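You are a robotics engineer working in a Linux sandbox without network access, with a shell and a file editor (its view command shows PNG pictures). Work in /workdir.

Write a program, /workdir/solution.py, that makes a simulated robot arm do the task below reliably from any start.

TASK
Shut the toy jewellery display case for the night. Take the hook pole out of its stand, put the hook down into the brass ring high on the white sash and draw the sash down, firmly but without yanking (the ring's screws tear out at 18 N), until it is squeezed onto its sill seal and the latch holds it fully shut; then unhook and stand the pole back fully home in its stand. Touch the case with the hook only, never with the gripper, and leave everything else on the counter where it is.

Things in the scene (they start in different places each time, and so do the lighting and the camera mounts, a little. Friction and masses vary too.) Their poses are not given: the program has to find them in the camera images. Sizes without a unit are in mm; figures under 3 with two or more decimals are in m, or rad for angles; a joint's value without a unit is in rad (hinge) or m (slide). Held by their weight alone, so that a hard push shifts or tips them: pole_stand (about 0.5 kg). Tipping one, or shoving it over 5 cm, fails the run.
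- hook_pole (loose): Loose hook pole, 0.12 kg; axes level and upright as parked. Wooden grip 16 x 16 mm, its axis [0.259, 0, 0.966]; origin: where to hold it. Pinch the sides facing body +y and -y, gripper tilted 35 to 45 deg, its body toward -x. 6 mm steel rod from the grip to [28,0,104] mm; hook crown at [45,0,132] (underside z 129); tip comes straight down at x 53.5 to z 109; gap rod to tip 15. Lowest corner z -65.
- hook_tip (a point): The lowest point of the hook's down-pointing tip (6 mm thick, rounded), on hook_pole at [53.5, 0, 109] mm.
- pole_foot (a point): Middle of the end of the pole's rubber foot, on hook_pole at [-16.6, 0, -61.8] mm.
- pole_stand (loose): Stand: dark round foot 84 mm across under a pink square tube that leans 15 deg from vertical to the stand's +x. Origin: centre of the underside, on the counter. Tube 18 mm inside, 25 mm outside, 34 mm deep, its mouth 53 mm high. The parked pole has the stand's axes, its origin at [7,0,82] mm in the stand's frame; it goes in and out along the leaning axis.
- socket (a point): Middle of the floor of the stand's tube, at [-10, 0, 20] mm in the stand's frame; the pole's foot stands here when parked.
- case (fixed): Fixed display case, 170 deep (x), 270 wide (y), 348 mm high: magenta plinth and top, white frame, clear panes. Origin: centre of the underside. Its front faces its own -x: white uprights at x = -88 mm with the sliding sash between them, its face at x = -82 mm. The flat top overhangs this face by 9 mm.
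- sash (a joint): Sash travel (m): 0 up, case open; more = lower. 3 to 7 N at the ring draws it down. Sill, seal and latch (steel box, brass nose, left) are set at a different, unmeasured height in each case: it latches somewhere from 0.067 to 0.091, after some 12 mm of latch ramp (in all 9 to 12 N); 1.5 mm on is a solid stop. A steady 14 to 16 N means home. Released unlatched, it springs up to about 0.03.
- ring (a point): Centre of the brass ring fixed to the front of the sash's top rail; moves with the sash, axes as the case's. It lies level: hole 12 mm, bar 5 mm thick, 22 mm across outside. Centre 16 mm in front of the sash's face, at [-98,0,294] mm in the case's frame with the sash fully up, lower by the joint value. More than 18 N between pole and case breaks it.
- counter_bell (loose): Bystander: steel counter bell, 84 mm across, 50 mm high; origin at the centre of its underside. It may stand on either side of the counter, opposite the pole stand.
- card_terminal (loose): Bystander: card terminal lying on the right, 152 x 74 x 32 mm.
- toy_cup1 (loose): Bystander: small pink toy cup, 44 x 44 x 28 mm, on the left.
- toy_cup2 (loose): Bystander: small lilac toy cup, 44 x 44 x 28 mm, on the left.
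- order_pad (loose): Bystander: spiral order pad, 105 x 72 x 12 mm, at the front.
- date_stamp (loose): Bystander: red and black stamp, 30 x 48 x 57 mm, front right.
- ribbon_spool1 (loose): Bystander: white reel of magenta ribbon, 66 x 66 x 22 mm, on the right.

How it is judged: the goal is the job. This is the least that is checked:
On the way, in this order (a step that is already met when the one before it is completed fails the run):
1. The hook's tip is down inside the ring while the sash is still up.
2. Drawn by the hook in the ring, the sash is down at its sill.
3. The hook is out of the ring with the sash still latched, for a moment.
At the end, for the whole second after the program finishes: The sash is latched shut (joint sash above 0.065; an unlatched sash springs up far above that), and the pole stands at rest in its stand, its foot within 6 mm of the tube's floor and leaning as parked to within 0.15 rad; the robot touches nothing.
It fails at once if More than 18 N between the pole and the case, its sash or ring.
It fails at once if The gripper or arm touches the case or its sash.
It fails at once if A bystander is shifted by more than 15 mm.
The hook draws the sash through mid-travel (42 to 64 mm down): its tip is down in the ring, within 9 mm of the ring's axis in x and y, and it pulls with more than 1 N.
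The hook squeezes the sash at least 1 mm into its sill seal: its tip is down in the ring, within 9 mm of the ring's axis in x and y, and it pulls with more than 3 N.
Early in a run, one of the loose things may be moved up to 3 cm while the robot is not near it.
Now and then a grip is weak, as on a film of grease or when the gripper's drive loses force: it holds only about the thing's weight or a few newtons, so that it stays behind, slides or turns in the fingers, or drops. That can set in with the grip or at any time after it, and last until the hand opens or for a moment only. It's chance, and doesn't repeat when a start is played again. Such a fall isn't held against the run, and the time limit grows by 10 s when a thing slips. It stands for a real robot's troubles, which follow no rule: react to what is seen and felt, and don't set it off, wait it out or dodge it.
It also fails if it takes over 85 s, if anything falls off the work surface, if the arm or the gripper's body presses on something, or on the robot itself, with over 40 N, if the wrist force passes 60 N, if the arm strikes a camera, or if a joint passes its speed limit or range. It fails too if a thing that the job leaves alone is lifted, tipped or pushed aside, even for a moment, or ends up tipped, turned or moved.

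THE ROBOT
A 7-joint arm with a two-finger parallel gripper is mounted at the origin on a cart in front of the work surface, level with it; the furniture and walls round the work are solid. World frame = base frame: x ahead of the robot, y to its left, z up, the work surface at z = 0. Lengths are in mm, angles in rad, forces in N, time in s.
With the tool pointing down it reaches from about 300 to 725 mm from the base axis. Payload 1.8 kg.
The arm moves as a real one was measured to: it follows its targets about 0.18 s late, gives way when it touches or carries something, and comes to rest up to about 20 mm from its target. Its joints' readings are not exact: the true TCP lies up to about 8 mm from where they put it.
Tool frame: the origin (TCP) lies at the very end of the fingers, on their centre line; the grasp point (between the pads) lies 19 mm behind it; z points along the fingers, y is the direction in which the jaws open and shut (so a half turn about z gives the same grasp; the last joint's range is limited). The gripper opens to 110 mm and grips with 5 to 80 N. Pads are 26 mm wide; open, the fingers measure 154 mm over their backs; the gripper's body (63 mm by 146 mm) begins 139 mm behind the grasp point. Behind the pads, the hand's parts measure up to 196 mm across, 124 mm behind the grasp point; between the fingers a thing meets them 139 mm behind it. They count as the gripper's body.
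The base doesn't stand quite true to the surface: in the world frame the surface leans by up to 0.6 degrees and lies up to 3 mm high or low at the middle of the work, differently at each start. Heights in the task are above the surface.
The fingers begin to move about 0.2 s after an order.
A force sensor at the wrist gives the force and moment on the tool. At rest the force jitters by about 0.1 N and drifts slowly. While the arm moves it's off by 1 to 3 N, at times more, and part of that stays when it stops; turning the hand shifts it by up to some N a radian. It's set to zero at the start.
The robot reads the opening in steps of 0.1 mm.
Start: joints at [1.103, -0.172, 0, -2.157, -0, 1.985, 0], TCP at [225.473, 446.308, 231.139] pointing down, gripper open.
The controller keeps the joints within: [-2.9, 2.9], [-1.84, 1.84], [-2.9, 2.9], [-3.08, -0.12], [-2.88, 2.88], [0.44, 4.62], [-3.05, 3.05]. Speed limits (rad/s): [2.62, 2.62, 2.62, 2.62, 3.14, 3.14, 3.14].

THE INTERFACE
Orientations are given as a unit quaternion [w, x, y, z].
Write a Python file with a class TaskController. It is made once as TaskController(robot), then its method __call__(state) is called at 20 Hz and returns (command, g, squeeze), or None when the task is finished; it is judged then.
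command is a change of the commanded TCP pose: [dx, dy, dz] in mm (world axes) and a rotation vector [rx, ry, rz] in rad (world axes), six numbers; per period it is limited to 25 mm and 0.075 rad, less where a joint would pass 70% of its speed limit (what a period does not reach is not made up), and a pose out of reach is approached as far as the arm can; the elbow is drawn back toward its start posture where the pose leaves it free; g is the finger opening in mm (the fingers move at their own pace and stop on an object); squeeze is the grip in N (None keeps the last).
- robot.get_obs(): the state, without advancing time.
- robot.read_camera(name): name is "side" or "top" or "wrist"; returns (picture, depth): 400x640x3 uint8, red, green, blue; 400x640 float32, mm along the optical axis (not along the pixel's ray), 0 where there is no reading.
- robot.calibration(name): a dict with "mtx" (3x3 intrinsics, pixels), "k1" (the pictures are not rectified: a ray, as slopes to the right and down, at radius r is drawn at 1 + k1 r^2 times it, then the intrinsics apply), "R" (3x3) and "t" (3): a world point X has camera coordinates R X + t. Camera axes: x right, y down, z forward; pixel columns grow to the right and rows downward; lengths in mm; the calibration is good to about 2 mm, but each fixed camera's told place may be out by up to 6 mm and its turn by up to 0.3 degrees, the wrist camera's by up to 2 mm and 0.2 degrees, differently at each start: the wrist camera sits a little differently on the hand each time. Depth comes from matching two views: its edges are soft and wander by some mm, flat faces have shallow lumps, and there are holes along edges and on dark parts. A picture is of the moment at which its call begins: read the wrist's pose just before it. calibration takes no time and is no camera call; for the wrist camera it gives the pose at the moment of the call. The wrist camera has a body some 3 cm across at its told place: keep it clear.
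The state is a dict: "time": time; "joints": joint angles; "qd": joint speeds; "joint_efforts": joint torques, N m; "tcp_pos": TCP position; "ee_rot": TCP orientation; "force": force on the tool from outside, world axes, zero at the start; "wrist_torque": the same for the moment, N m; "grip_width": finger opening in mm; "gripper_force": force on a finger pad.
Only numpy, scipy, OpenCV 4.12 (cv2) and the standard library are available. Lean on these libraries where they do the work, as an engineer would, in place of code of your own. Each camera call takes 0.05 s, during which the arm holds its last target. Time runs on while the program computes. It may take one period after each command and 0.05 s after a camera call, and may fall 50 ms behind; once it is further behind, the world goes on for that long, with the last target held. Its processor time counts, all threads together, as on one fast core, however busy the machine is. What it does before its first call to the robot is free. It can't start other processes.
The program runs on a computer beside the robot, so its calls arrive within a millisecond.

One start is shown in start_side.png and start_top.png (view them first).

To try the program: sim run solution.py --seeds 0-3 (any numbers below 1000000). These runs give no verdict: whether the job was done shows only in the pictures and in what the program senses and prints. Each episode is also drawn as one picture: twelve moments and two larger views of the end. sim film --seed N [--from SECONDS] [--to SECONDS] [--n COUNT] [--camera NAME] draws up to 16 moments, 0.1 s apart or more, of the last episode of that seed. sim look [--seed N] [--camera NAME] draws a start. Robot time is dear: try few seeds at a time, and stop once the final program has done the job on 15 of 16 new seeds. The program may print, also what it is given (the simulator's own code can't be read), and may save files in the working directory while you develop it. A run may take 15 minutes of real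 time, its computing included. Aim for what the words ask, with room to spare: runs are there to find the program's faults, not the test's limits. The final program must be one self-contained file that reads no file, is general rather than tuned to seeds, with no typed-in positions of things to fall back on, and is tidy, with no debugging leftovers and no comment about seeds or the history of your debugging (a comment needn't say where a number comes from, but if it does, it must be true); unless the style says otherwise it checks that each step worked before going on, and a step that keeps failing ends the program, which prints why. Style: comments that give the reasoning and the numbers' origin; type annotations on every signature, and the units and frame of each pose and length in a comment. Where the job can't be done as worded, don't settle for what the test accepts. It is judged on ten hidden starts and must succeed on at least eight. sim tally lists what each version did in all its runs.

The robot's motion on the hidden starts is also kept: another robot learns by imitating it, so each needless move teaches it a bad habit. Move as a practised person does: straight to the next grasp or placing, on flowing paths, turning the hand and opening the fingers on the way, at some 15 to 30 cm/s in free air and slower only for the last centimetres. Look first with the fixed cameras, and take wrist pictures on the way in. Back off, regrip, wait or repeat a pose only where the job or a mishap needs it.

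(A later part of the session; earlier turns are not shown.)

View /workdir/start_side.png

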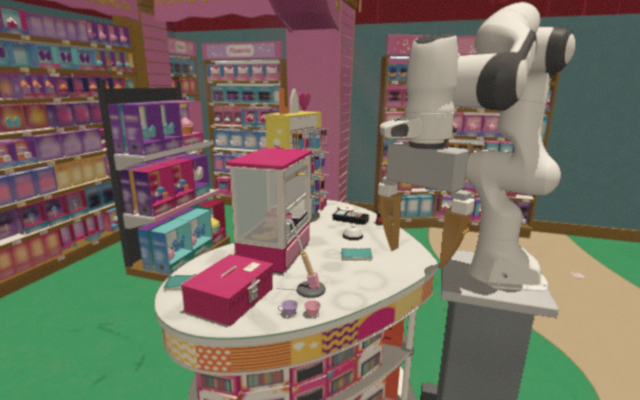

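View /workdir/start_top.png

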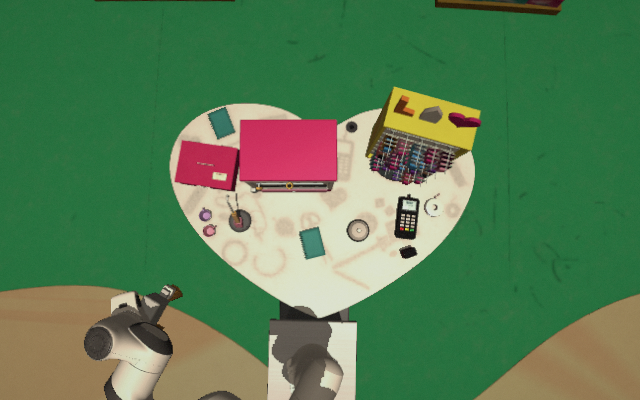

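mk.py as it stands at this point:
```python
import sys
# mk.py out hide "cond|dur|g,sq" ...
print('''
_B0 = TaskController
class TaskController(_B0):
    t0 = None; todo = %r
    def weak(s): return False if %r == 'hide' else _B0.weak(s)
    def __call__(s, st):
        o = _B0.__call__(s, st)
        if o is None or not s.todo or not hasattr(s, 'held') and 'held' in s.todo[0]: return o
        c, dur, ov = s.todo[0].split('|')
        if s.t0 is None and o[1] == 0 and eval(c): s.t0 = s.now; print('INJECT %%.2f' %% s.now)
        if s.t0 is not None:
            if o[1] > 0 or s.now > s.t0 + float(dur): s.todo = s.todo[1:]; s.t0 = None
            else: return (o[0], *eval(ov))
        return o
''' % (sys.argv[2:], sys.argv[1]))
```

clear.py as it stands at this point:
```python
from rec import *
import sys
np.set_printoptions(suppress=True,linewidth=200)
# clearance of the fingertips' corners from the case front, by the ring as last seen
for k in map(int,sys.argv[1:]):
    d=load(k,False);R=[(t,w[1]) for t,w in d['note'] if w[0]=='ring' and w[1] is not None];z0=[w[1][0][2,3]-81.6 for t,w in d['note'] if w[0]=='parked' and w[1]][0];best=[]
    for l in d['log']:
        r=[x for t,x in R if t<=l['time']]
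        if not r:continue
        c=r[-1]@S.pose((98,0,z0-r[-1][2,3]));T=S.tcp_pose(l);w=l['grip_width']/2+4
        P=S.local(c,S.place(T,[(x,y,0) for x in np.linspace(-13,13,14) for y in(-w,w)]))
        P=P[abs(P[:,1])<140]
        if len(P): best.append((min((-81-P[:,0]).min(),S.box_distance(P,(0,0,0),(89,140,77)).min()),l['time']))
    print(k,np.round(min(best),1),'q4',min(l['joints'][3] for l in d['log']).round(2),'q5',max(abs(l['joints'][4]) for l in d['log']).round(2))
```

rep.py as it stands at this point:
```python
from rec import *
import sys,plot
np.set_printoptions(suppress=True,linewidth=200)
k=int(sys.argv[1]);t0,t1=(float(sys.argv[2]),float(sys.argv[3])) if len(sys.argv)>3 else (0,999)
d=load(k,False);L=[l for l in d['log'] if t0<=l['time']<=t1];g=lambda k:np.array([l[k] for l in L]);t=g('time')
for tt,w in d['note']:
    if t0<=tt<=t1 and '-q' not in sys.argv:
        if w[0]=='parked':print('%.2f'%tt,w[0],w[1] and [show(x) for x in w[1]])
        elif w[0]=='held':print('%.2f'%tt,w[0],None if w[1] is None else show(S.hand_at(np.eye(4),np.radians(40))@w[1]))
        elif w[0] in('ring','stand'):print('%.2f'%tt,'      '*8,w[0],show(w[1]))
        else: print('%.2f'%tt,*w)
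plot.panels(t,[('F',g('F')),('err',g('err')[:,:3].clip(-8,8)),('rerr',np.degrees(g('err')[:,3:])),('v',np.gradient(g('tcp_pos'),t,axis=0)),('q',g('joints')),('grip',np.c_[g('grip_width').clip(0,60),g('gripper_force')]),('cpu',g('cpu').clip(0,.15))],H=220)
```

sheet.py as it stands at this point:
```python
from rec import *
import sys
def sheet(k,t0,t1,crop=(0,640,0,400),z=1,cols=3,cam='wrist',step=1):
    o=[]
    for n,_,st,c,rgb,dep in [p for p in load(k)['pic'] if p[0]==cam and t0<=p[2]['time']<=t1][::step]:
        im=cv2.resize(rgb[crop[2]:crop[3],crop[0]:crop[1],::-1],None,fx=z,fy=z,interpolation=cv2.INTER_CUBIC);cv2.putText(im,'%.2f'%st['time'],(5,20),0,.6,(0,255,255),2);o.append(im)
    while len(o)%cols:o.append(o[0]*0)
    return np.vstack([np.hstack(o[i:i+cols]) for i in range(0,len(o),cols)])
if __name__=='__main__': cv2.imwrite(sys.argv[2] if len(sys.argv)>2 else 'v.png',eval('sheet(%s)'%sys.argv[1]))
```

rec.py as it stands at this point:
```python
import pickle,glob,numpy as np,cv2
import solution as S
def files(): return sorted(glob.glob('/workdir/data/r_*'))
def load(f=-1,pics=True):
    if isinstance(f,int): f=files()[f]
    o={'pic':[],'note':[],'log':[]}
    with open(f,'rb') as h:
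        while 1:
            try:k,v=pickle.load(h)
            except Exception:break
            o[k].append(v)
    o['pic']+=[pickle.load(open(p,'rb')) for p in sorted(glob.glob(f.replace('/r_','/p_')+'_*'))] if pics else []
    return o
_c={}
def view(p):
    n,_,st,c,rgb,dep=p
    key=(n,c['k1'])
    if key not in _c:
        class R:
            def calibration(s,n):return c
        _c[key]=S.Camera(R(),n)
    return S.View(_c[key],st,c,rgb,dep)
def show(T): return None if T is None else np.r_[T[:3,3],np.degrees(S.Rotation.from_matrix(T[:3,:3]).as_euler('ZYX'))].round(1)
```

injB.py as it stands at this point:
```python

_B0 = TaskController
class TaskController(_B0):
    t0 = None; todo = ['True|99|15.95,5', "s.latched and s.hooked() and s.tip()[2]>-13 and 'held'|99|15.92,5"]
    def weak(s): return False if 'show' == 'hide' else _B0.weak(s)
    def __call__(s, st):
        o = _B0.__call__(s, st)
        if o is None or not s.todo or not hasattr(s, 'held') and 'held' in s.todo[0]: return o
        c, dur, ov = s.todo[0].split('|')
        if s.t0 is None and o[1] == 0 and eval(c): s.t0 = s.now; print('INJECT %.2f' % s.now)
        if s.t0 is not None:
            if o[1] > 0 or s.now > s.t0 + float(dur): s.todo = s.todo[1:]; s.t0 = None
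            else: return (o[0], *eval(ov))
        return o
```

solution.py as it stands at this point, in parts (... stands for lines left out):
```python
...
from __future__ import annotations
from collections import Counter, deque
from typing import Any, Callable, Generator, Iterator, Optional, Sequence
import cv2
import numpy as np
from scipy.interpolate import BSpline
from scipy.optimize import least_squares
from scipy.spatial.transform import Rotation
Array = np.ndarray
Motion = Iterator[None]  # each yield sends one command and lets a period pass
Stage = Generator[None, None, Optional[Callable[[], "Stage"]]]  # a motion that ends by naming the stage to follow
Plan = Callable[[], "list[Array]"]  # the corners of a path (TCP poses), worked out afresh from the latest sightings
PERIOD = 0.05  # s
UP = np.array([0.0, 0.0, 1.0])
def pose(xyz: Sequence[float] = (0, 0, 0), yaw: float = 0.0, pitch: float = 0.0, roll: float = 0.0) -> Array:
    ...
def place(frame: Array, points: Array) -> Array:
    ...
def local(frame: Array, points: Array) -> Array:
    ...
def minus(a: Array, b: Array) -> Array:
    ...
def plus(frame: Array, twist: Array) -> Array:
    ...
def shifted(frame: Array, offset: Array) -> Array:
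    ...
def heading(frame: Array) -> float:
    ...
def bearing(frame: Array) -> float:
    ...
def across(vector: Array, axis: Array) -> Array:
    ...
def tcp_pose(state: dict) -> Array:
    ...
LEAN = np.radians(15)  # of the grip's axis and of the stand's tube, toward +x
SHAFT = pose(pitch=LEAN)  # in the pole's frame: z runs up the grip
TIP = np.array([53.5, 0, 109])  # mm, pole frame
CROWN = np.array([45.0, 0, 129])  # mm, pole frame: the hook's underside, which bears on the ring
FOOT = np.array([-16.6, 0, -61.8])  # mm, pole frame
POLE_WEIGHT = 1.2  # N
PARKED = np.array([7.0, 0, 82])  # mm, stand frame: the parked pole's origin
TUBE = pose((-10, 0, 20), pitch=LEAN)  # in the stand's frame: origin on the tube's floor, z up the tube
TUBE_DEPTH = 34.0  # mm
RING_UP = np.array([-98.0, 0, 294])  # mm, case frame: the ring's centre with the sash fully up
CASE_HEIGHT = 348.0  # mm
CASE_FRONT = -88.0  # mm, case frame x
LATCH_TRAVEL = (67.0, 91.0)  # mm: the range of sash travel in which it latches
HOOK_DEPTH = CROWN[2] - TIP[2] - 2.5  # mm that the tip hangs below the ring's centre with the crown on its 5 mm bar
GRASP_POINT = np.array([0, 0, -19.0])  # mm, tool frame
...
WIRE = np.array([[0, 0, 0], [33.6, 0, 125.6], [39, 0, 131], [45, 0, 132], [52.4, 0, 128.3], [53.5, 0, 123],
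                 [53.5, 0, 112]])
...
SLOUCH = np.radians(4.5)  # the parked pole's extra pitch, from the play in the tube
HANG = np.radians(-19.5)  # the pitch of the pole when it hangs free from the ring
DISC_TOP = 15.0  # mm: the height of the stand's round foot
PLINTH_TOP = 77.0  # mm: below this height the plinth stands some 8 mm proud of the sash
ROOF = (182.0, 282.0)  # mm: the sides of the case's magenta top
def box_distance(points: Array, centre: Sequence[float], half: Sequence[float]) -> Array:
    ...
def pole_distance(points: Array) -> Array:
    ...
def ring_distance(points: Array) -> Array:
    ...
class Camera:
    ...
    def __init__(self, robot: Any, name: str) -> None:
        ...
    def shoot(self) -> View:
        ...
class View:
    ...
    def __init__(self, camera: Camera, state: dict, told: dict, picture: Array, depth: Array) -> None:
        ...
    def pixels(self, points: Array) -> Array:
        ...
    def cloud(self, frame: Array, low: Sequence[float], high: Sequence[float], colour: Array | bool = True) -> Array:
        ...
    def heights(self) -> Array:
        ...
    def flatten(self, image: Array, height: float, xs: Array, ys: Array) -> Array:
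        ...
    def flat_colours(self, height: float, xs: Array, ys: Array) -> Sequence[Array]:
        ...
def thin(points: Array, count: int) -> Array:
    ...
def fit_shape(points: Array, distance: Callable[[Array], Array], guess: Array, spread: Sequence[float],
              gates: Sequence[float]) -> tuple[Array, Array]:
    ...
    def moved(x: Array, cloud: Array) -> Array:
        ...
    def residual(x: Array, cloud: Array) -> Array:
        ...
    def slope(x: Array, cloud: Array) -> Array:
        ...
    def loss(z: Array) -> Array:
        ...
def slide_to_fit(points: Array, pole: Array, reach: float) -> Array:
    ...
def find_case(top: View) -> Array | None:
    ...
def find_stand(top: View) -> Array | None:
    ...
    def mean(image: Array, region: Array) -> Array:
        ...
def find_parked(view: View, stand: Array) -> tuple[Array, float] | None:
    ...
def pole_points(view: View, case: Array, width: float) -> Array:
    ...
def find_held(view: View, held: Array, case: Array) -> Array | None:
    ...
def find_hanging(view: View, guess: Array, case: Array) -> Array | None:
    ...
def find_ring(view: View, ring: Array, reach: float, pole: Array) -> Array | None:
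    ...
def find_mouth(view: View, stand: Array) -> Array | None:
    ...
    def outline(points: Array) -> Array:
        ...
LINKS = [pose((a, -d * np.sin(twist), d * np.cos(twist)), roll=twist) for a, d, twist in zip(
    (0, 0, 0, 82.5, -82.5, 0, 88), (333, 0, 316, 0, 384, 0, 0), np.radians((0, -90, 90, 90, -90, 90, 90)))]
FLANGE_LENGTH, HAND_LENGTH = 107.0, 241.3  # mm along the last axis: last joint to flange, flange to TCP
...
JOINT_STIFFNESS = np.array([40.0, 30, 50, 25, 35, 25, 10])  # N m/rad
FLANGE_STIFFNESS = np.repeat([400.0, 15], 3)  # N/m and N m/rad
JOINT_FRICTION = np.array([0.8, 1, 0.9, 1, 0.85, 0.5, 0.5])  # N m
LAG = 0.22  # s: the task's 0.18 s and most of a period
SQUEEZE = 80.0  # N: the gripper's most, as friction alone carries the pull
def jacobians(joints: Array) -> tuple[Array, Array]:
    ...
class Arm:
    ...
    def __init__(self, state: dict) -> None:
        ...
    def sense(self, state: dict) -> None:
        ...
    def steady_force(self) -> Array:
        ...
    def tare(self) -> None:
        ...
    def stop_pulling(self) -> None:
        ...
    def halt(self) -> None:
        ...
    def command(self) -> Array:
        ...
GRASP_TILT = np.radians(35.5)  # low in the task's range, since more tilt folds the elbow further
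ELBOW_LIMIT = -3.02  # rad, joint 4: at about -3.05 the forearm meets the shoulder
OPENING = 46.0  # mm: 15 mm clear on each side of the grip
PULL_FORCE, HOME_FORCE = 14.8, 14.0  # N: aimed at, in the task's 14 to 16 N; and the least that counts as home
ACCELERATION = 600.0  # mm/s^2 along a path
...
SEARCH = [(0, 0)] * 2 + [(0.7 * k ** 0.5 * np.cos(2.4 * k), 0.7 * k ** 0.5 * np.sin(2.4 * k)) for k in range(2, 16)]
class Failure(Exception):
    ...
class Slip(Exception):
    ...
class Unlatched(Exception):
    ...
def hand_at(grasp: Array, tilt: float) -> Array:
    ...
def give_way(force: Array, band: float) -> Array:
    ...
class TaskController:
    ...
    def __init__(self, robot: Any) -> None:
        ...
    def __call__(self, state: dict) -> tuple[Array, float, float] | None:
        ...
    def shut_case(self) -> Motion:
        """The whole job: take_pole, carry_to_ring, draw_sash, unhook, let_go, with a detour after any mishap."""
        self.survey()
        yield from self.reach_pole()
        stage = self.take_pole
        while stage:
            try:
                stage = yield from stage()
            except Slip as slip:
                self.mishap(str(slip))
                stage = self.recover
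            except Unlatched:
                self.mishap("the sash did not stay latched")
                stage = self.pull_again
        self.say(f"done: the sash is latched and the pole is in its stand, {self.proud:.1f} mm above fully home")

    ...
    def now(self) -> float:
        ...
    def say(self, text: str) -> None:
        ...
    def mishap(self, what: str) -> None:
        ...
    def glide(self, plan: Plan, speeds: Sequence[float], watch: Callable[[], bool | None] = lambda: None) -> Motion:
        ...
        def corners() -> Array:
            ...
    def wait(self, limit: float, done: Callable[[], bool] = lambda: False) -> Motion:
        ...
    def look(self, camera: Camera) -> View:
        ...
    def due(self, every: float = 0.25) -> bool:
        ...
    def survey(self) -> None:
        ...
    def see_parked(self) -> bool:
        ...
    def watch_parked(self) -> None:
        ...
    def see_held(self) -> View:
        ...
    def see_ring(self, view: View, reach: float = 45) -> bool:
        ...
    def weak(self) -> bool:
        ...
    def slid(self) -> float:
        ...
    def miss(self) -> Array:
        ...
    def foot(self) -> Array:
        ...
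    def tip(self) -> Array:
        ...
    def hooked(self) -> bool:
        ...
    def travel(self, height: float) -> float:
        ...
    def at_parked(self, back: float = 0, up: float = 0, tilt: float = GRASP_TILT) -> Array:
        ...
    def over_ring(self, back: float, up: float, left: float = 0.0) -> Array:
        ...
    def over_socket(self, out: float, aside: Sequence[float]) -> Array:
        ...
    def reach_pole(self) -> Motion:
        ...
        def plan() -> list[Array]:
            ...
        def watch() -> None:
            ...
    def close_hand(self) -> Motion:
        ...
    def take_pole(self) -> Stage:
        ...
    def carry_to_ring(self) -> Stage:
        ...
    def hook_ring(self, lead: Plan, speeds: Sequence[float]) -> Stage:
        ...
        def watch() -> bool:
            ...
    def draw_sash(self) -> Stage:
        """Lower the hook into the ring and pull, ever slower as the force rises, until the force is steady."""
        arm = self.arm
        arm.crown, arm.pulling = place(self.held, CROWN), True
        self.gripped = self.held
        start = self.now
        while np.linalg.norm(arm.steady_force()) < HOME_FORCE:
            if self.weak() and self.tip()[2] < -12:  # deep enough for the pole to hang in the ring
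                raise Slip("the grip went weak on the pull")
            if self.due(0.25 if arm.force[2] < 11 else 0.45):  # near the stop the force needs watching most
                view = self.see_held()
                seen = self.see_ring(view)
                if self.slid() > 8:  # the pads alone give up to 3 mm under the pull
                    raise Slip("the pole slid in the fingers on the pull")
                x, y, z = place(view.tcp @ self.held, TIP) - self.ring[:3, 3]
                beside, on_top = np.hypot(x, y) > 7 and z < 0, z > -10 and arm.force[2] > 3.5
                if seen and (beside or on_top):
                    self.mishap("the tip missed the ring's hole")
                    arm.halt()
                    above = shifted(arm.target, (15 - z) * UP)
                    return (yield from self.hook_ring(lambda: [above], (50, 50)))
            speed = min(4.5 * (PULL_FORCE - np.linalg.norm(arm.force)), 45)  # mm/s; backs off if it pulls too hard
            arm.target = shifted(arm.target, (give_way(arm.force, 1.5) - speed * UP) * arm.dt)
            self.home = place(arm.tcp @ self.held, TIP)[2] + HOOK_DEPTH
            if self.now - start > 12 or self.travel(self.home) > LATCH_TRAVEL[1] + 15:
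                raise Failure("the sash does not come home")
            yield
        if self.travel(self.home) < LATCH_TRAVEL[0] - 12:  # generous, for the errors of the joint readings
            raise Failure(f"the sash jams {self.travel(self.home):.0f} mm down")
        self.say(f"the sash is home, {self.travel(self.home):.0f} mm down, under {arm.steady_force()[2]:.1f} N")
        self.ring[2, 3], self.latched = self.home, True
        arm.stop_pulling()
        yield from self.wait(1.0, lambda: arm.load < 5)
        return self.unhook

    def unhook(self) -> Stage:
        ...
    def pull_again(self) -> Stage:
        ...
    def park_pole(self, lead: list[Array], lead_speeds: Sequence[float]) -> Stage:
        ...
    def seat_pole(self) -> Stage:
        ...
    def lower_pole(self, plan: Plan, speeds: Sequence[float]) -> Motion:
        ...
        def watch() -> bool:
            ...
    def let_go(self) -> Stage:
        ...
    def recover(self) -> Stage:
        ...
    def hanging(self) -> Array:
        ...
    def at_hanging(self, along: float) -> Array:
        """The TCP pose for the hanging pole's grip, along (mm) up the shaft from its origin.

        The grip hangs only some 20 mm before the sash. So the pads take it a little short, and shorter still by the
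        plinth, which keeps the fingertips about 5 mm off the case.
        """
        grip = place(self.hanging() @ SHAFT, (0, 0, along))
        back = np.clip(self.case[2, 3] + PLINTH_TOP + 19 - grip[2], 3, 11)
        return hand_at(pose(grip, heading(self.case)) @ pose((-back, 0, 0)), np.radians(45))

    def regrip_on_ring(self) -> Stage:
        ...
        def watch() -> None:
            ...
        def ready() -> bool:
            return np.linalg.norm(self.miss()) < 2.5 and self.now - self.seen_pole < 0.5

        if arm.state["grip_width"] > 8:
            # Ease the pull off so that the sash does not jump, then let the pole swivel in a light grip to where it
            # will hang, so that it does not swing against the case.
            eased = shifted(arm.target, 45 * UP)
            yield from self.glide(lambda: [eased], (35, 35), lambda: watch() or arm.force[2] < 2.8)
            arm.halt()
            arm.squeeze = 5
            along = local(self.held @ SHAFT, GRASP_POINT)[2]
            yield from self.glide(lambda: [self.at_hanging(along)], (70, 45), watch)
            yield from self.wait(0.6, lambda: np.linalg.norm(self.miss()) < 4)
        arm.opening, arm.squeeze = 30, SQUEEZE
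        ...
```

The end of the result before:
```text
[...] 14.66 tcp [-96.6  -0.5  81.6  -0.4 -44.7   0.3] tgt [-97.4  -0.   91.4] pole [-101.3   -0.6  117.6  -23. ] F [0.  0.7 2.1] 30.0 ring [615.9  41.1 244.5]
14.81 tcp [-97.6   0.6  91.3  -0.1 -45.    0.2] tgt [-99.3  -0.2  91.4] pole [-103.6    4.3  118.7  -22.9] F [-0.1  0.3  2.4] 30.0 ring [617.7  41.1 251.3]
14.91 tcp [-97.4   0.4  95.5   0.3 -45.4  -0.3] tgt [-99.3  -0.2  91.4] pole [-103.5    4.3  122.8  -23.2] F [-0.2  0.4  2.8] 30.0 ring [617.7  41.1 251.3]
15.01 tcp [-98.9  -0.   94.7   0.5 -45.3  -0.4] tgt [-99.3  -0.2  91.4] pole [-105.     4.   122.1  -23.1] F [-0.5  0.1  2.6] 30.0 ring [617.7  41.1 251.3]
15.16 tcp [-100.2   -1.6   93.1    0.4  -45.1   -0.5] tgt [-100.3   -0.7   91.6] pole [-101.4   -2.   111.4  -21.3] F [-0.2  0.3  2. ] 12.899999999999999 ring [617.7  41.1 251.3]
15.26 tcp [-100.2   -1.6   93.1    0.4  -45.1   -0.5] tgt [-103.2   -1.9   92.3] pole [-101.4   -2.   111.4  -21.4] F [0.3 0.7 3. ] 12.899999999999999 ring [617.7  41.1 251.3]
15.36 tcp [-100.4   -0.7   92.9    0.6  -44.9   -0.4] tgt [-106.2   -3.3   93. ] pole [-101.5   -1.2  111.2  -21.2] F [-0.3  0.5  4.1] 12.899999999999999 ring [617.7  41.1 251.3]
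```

```bash
cd /workdir && python - <<'EOF'
s=open('solution.py').read()
def rep(a,b):
    global s
    assert s.count(a)==1,a
    s=s.replace(a,b)
rep("""            along = local(self.held @ SHAFT, GRASP_POINT)[2]
            yield from self.glide(lambda: [self.at_hanging(along)], (70, 45), watch)
""","""            along = local(self.held @ SHAFT, GRASP_POINT)[2]
            spare = 3 * (UP - self.case[:3, 0])  # mm up and back, as the hand dips when it lets go
            yield from self.glide(lambda: [shifted(self.at_hanging(along), spare)], (70, 45), watch)
""")
rep("""the pole is in its stand, {self.proud:.1f} mm above fully home")""","""the pole is in its stand, {abs(self.proud):.1f} mm from fully home")""")
rep("which keeps the fingertips about 5 mm off the case.","which keeps the fingertips a few mm off the case.")
open('solution.py','w').write(s)
EOF
python mk.py hide "True|99|15.95,5" "s.arm.pulling and s.tip()[2]<-14 and s.travel(s.ring[2,3])>45 and 'held'|99|15.85,5" > injC.py
python mk.py show "not s.latched and s.foot()[2]>90 and 'held'|0.24|15.95,5" > injD.py
cat >> injD.py <<'EOF'
_B1 = TaskController
class TaskController(_B1):
    def over_ring(s, back, up, left=0.0):
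        return _B1.over_ring(s, back, up, left + (0 if s.mishaps['the tip missed the ring\'s hole'] else 13))
EOF
cat solution.py injC.py devtail.py > devA.py; cat solution.py injD.py devtail.py > devB.py
(sim run devA.py --seeds 10 > A.txt 2>&1 &  sleep 2; sim run devB.py --seeds 11 > B.txt 2>&1; wait); cat A.txt B.txt;  OMP_NUM_THREADS=1 python clear.py -2 -1
```

```text
seed 10: ran (8.6 s, 0.35 s of it while the program computed)
  peaks (forces smoothed over 0.04 s; joint_speed as a share of its limit): {'wrist_N': 2.34, 'joint_speed': 0.46}
  printed:
    /workdir/data/r_1799220951771_3198.pkl
    INJECT 4.90
       5.40 grasped tip [ -81.1 -229.1 -103.5] foot [-2.3  1.9  1.7] F [ 0.4 -0.4 -0.9] grasp@ [-0.4 -2.6 -1.6] tcp/case [-205.7 -244.7   65.7]
    6.5 s: the pole slid in the fingers
       6.50 recover tip [ -62.  -231.1  -73.9] foot [-3.2  2.2 38.1] F [ 0.2  0.  -0.6] grasp@ [-4.9 -2.1  6.8] tcp/case [-194.2 -243.6  109. ]
       6.75 lower tip [ -20.8 -231.9 -121.2] foot [-30.2   2.2  49. ] F [0.8 0.5 2.1] grasp@ [-15.8  -2.2  13.7] tcp/case [-189.7 -243.1  119.7]
    7.0 s: the pole is not where it was held
       7.05 recover tip [ -29.5 -234.9 -133.5] foot [-34.   -1.5  33.6] F [ 0.3  0.9 -0.3] grasp@ [-15.8  -2.2  13.7] tcp/case [-197.5 -247.2  106.5]
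    7.3 s: giving up: something is in the fingers, but it does not look like the pole
seed 10 drawn, picture: /workdir/pics/film_29_10.png
1 run
seed 11: ran (29.68 s, 0.83 s of it while the program computed)
  peaks (forces smoothed over 0.04 s; joint_speed as a share of its limit): {'wrist_N': 12.91, 'joint_speed': 0.57}
  printed:
    /workdir/data/r_1799220953882_3210.pkl
       3.71 grasped tip [  -7.8  224.8 -108.9] foot [-2.1  1.8  1. ] F [ 0.6  0.2 -0.8] grasp@ [ 2.2  0.1 -0.2] tcp/case [-183.7  212.6   65.5]
    INJECT 5.01
    5.6 s: the pole slid in the fingers
       5.61 recover tip [-23.4  93.6   8.6] foot [ -67.  -111.6  111.9] F [-0.7  0.9 -0.5] grasp@ [-0.9  0.3 10. ] tcp/case [-187.6   88.8  198.8]
       5.87 lower tip [-49.5  63.7  29.2] foot [ -79.6 -132.5  115.5] F [-1.3 -2.4 -0.3] grasp@ [-0.9  0.5  9.9] tcp/case [-207.9   58.4  206. ]
       9.78 stopped tip [-26.8 219.6 -94.2] foot [1.5 0.9 1.2] F [-2.1 -0.9  5.1] grasp@ [-1.   0.1  9.8] tcp/case [-195.5  205.7   78.1]
       11.12 close tip [ -14.1  220.9 -112.3] foot [-9.1  1.2 -7.8] F [-0.1  0.   1. ] grasp@ [-1.   0.1  9.8] tcp/case [-198.2  206.1   66.9]
       11.53 grasped tip [-21.5 219.7 -96.5] foot [-2.2 -0.1  0.9] F [ 0.6 -0.3 -0.8] grasp@ [ 1.   0.2 -0.1] tcp/case [-197.7  205.1   66. ]
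       15.28 over ring tip [ 3.3 12.8  8.7] foot [  -1.8 -186.2  103. ] F [0. 0. 0.] grasp@ [1.1 0.4 0. ] tcp/case [-136.4   18.   166.8]
    15.9 s: the tip missed the ring's hole
       17.14 over ring tip [-1.4 -1.9 10. ] foot [  -8.3 -202.5  101.9] F [0. 0. 0.] grasp@ [1.2 0.2 0. ] tcp/case [-139.2    1.9  167.5]
    21.9 s: the sash is home, 80 mm down, under 14.0 N
       22.23 home tip [  1.7   0.2 -17.3] foot [  21.7 -199.6   11.4] F [-0.2 -0.4 11. ] grasp@ [ 1.1  0.2 -0.1] tcp/case [-135.     5.2   72.3]
       22.23 lower tip [  1.7   0.2 -17.3] foot [  21.7 -199.6   11.4] F [-0.2 -0.4 11. ] grasp@ [ 1.1  0.2 -0.1] tcp/case [-135.     5.2   72.3]
       27.08 stopped tip [-26.2 218.9 -28.7] foot [0.8 0.2 0.8] F [-1.8 -0.9  4.3] grasp@ [1.1 0.3 0. ] tcp/case [-197.5  204.6   66.4]
    28.4 s: done: the sash is latched and the pole is in its stand, 0.1 mm from fully home
seed 11 drawn, picture: /workdir/pics/film_30_11.png
1 run
Traceback (most recent call last):
  File "/workdir/clear.py", line 14, in <module>
    print(k,np.round(min(best),1),'q4',min(l['joints'][3] for l in d['log']).round(2),'q5',max(abs(l['joints'][4]) for l in d['log']).round(2))
                     ~~~^^^^^^
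ValueError: min() iterable argument is empty
```

```bash
cd /workdir && OMP_NUM_THREADS=1 python rep.py -2 5 8 | cut -c1-140; OMP_NUM_THREADS=1 python sheet.py "-2,5.3,8,crop=(160,480,0,400),cols=5" v2.png
```

View /workdir/v2.png

```text
5.40 held [ 0.8  2.7  1.4  0.1  0.4 -1.3]
5.40 grasped tip [ -81.06243655 -229.08972507 -103.52371295] foot [-2.29841204  1.91750155  1.67028457] F [ 0.3726765  -0.39739928 -0.880460
5.60 held [ 1.1  0.8  1.2  0.   0.  -0.9]
5.80 held [ 0.9  1.6  1.2  0.  -0.4 -0.8]
6.00 held [ 0.7  1.5  1.5  0.   0.6 -0.9]
6.20 held [ 1.   1.1  1.1  0.   0.1 -0.9]
6.50 held [ 2.4  2.1 -8.   0.   4.  -0.2]
6.50 recover tip [ -61.97158378 -231.06996618  -73.93493289] foot [-3.1719293   2.24202791 38.09151041] F [ 0.17142567  0.00325912 -0.646424
6.75 held [  0.5   2.1 -20.8   0.   32.6  -0.1]
6.75                                                  ring None
6.75 lower tip [ -20.82579982 -231.93430062 -121.17230629] foot [-30.20815494   2.23933324  48.96067115] F [0.77078557 0.4721447  2.05577433
7.05 held None
7.05 recover tip [ -29.54563809 -234.87405236 -133.4592514 ] foot [-34.01332365  -1.46877429  33.55161391] F [ 0.28079945  0.889323   -0.298
7.30 held None
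7.30                                                  ring None
```

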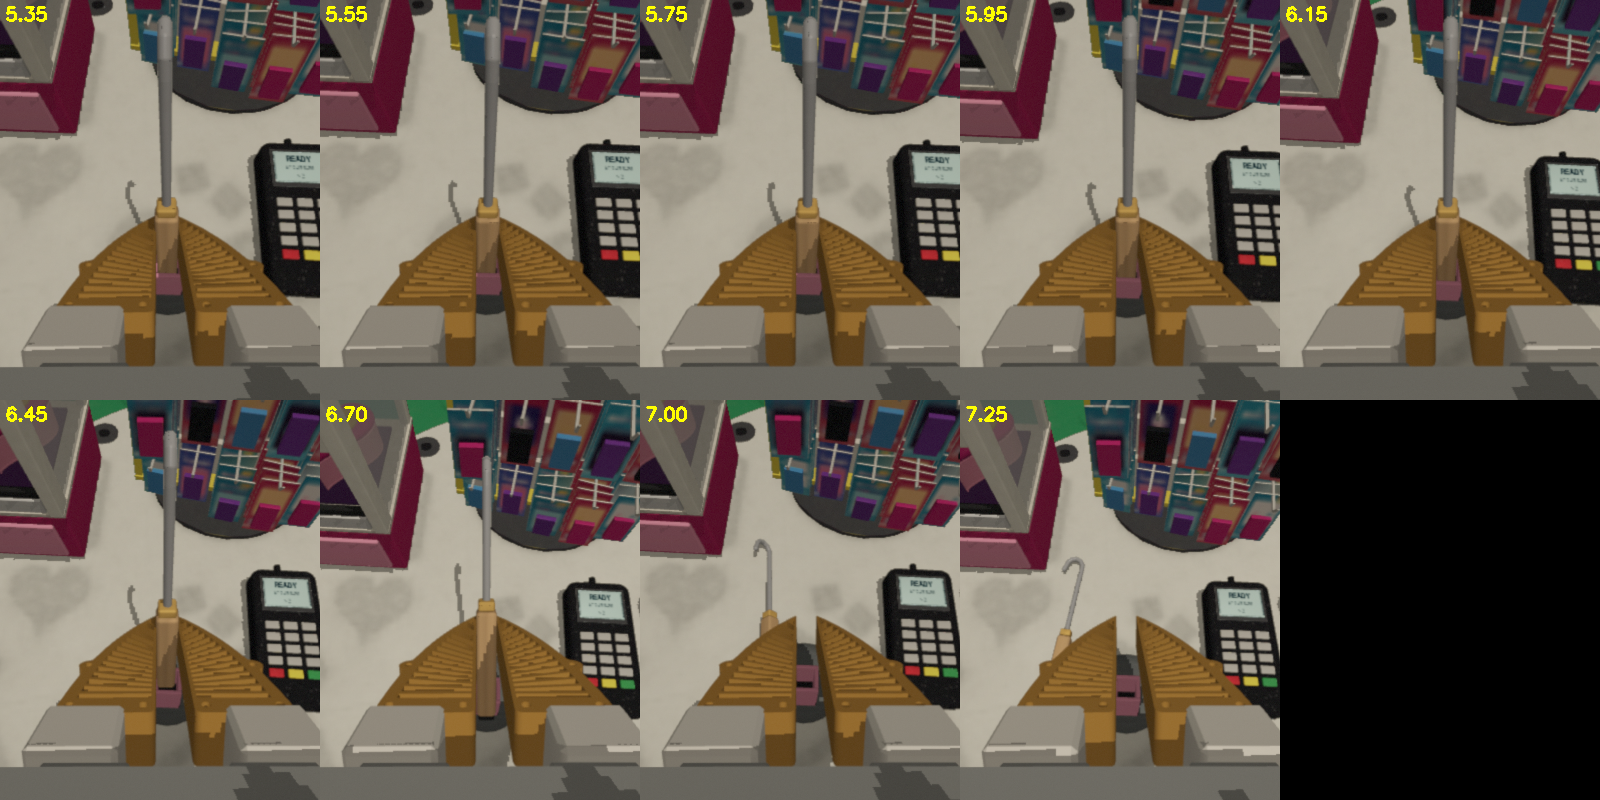

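```bash
cd /workdir && cat exp2.py; OMP_NUM_THREADS=1 python - <<'EOF'
from rec import *
o=[]
for k in (19,20,21,24):
    d=load(k);w=[p for p in d['pic'] if p[0]=='wrist'][-1];t=[p for p in d['pic'] if p[0]=='top'][-1]
    print(k,t[2]['time'],w[2]['time'],show(S.find_case(view(d['pic'][0]))),show(S.find_stand(view(d['pic'][0]))),show(np.linalg.inv(S.tcp_pose(w[2]))@view(w).eye),w[3]['mtx'][0])
    o.append(np.hstack([w[4],t[4]])[...,::-1])
cv2.imwrite('v.png',np.vstack(o))
EOF
```

View /workdir/v.png

```text

_B0 = TaskController
class TaskController(_B0):
    def carry_to_ring(s):
        arm=s.arm; s.pull_yaw=0; axis=(s.stand@TUBE)[:3,2]
        spot=shifted(s.case@pose((-203,0,0)),s.stand[2,3]*UP); yaw=-0.78
        at=lambda h: pose(place(spot,(0,0,h)),yaw,-LEAN)@pose(-FOOT)@inv(s.held)
        lead=[shifted(arm.target,o*axis) for o in (8,25,45,90)]
        yield from s.glide(lambda:lead+[at(70),at(15)],(20,40,70,130,200,150,40))
        arm.tare()
        yield from s.glide(lambda:[at(-8)],(15,15),lambda:arm.force[2]>2)
        print('contact',place(arm.tcp@s.held,FOOT)[2]-s.stand[2,3],arm.force); arm.halt(); arm.opening=70
        for i in range(5):
            yield from s.wait(lambda:False,.3); v=s.look(s.wrist); p=find_hanging(v,v.tcp@s.held,s.case)
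            print(None if p is None else np.r_[p[:3,3],np.degrees(Rotation.from_matrix(p[:3,:3]).as_euler('ZYX'))].round(1))
        arm.opening=0; yield from s.wait(lambda:False,.6)
        yield from s.glide(lambda:[pose(place(spot,(0,0,50)),-.5,.3)@pose(-FOOT)@inv(s.held)],(100,100))
        arm.opening=110; yield from s.wait(lambda:False,1)
        for h in (170,90):
            yield from s.glide(lambda:[hand_at(spot@pose((-57,0,h)),0)],(150,150)); yield from s.wait(lambda:False,.4); s.look(s.wrist)
        s.look(s.top)
        return None
19 9.2333 9.1833 [699.3  16.2   0.    1.4   0.    0. ] [ 463.  -189.     0.     2.5    0.     0. ] [ 8.330e+01 -8.200e+00 -2.216e+02  9.000e+01  1.000e-01 -1.430e+01] [292.15412819   0.         317.79897544]
20 16.8083 16.7583 [741.1  47.4   0.   -7.3   0.    0. ] [ 490.  -183.     0.    -7.1    0.     0. ] [ 8.330e+01 -8.200e+00 -2.216e+02  9.000e+01  1.000e-01 -1.430e+01] [292.15412819   0.         317.79897544]
21 17.1833 17.1333 [736.3  70.1   0.   -3.8   0.    0. ] [460.  297.    0.   -1.6   0.    0. ] [ 8.330e+01 -8.200e+00 -2.216e+02  9.000e+01  1.000e-01 -1.430e+01] [292.15412819   0.         317.79897544]
24 0.0 7.25 [747.3  19.2   0.   -6.1   0.    0. ] [ 490.  -198.     0.    -6.4    0.     0. ] [ 8.330e+01 -8.200e+00 -2.216e+02  9.000e+01  1.000e-01 -1.430e+01] [292.15412819   0.         317.79897544]
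```

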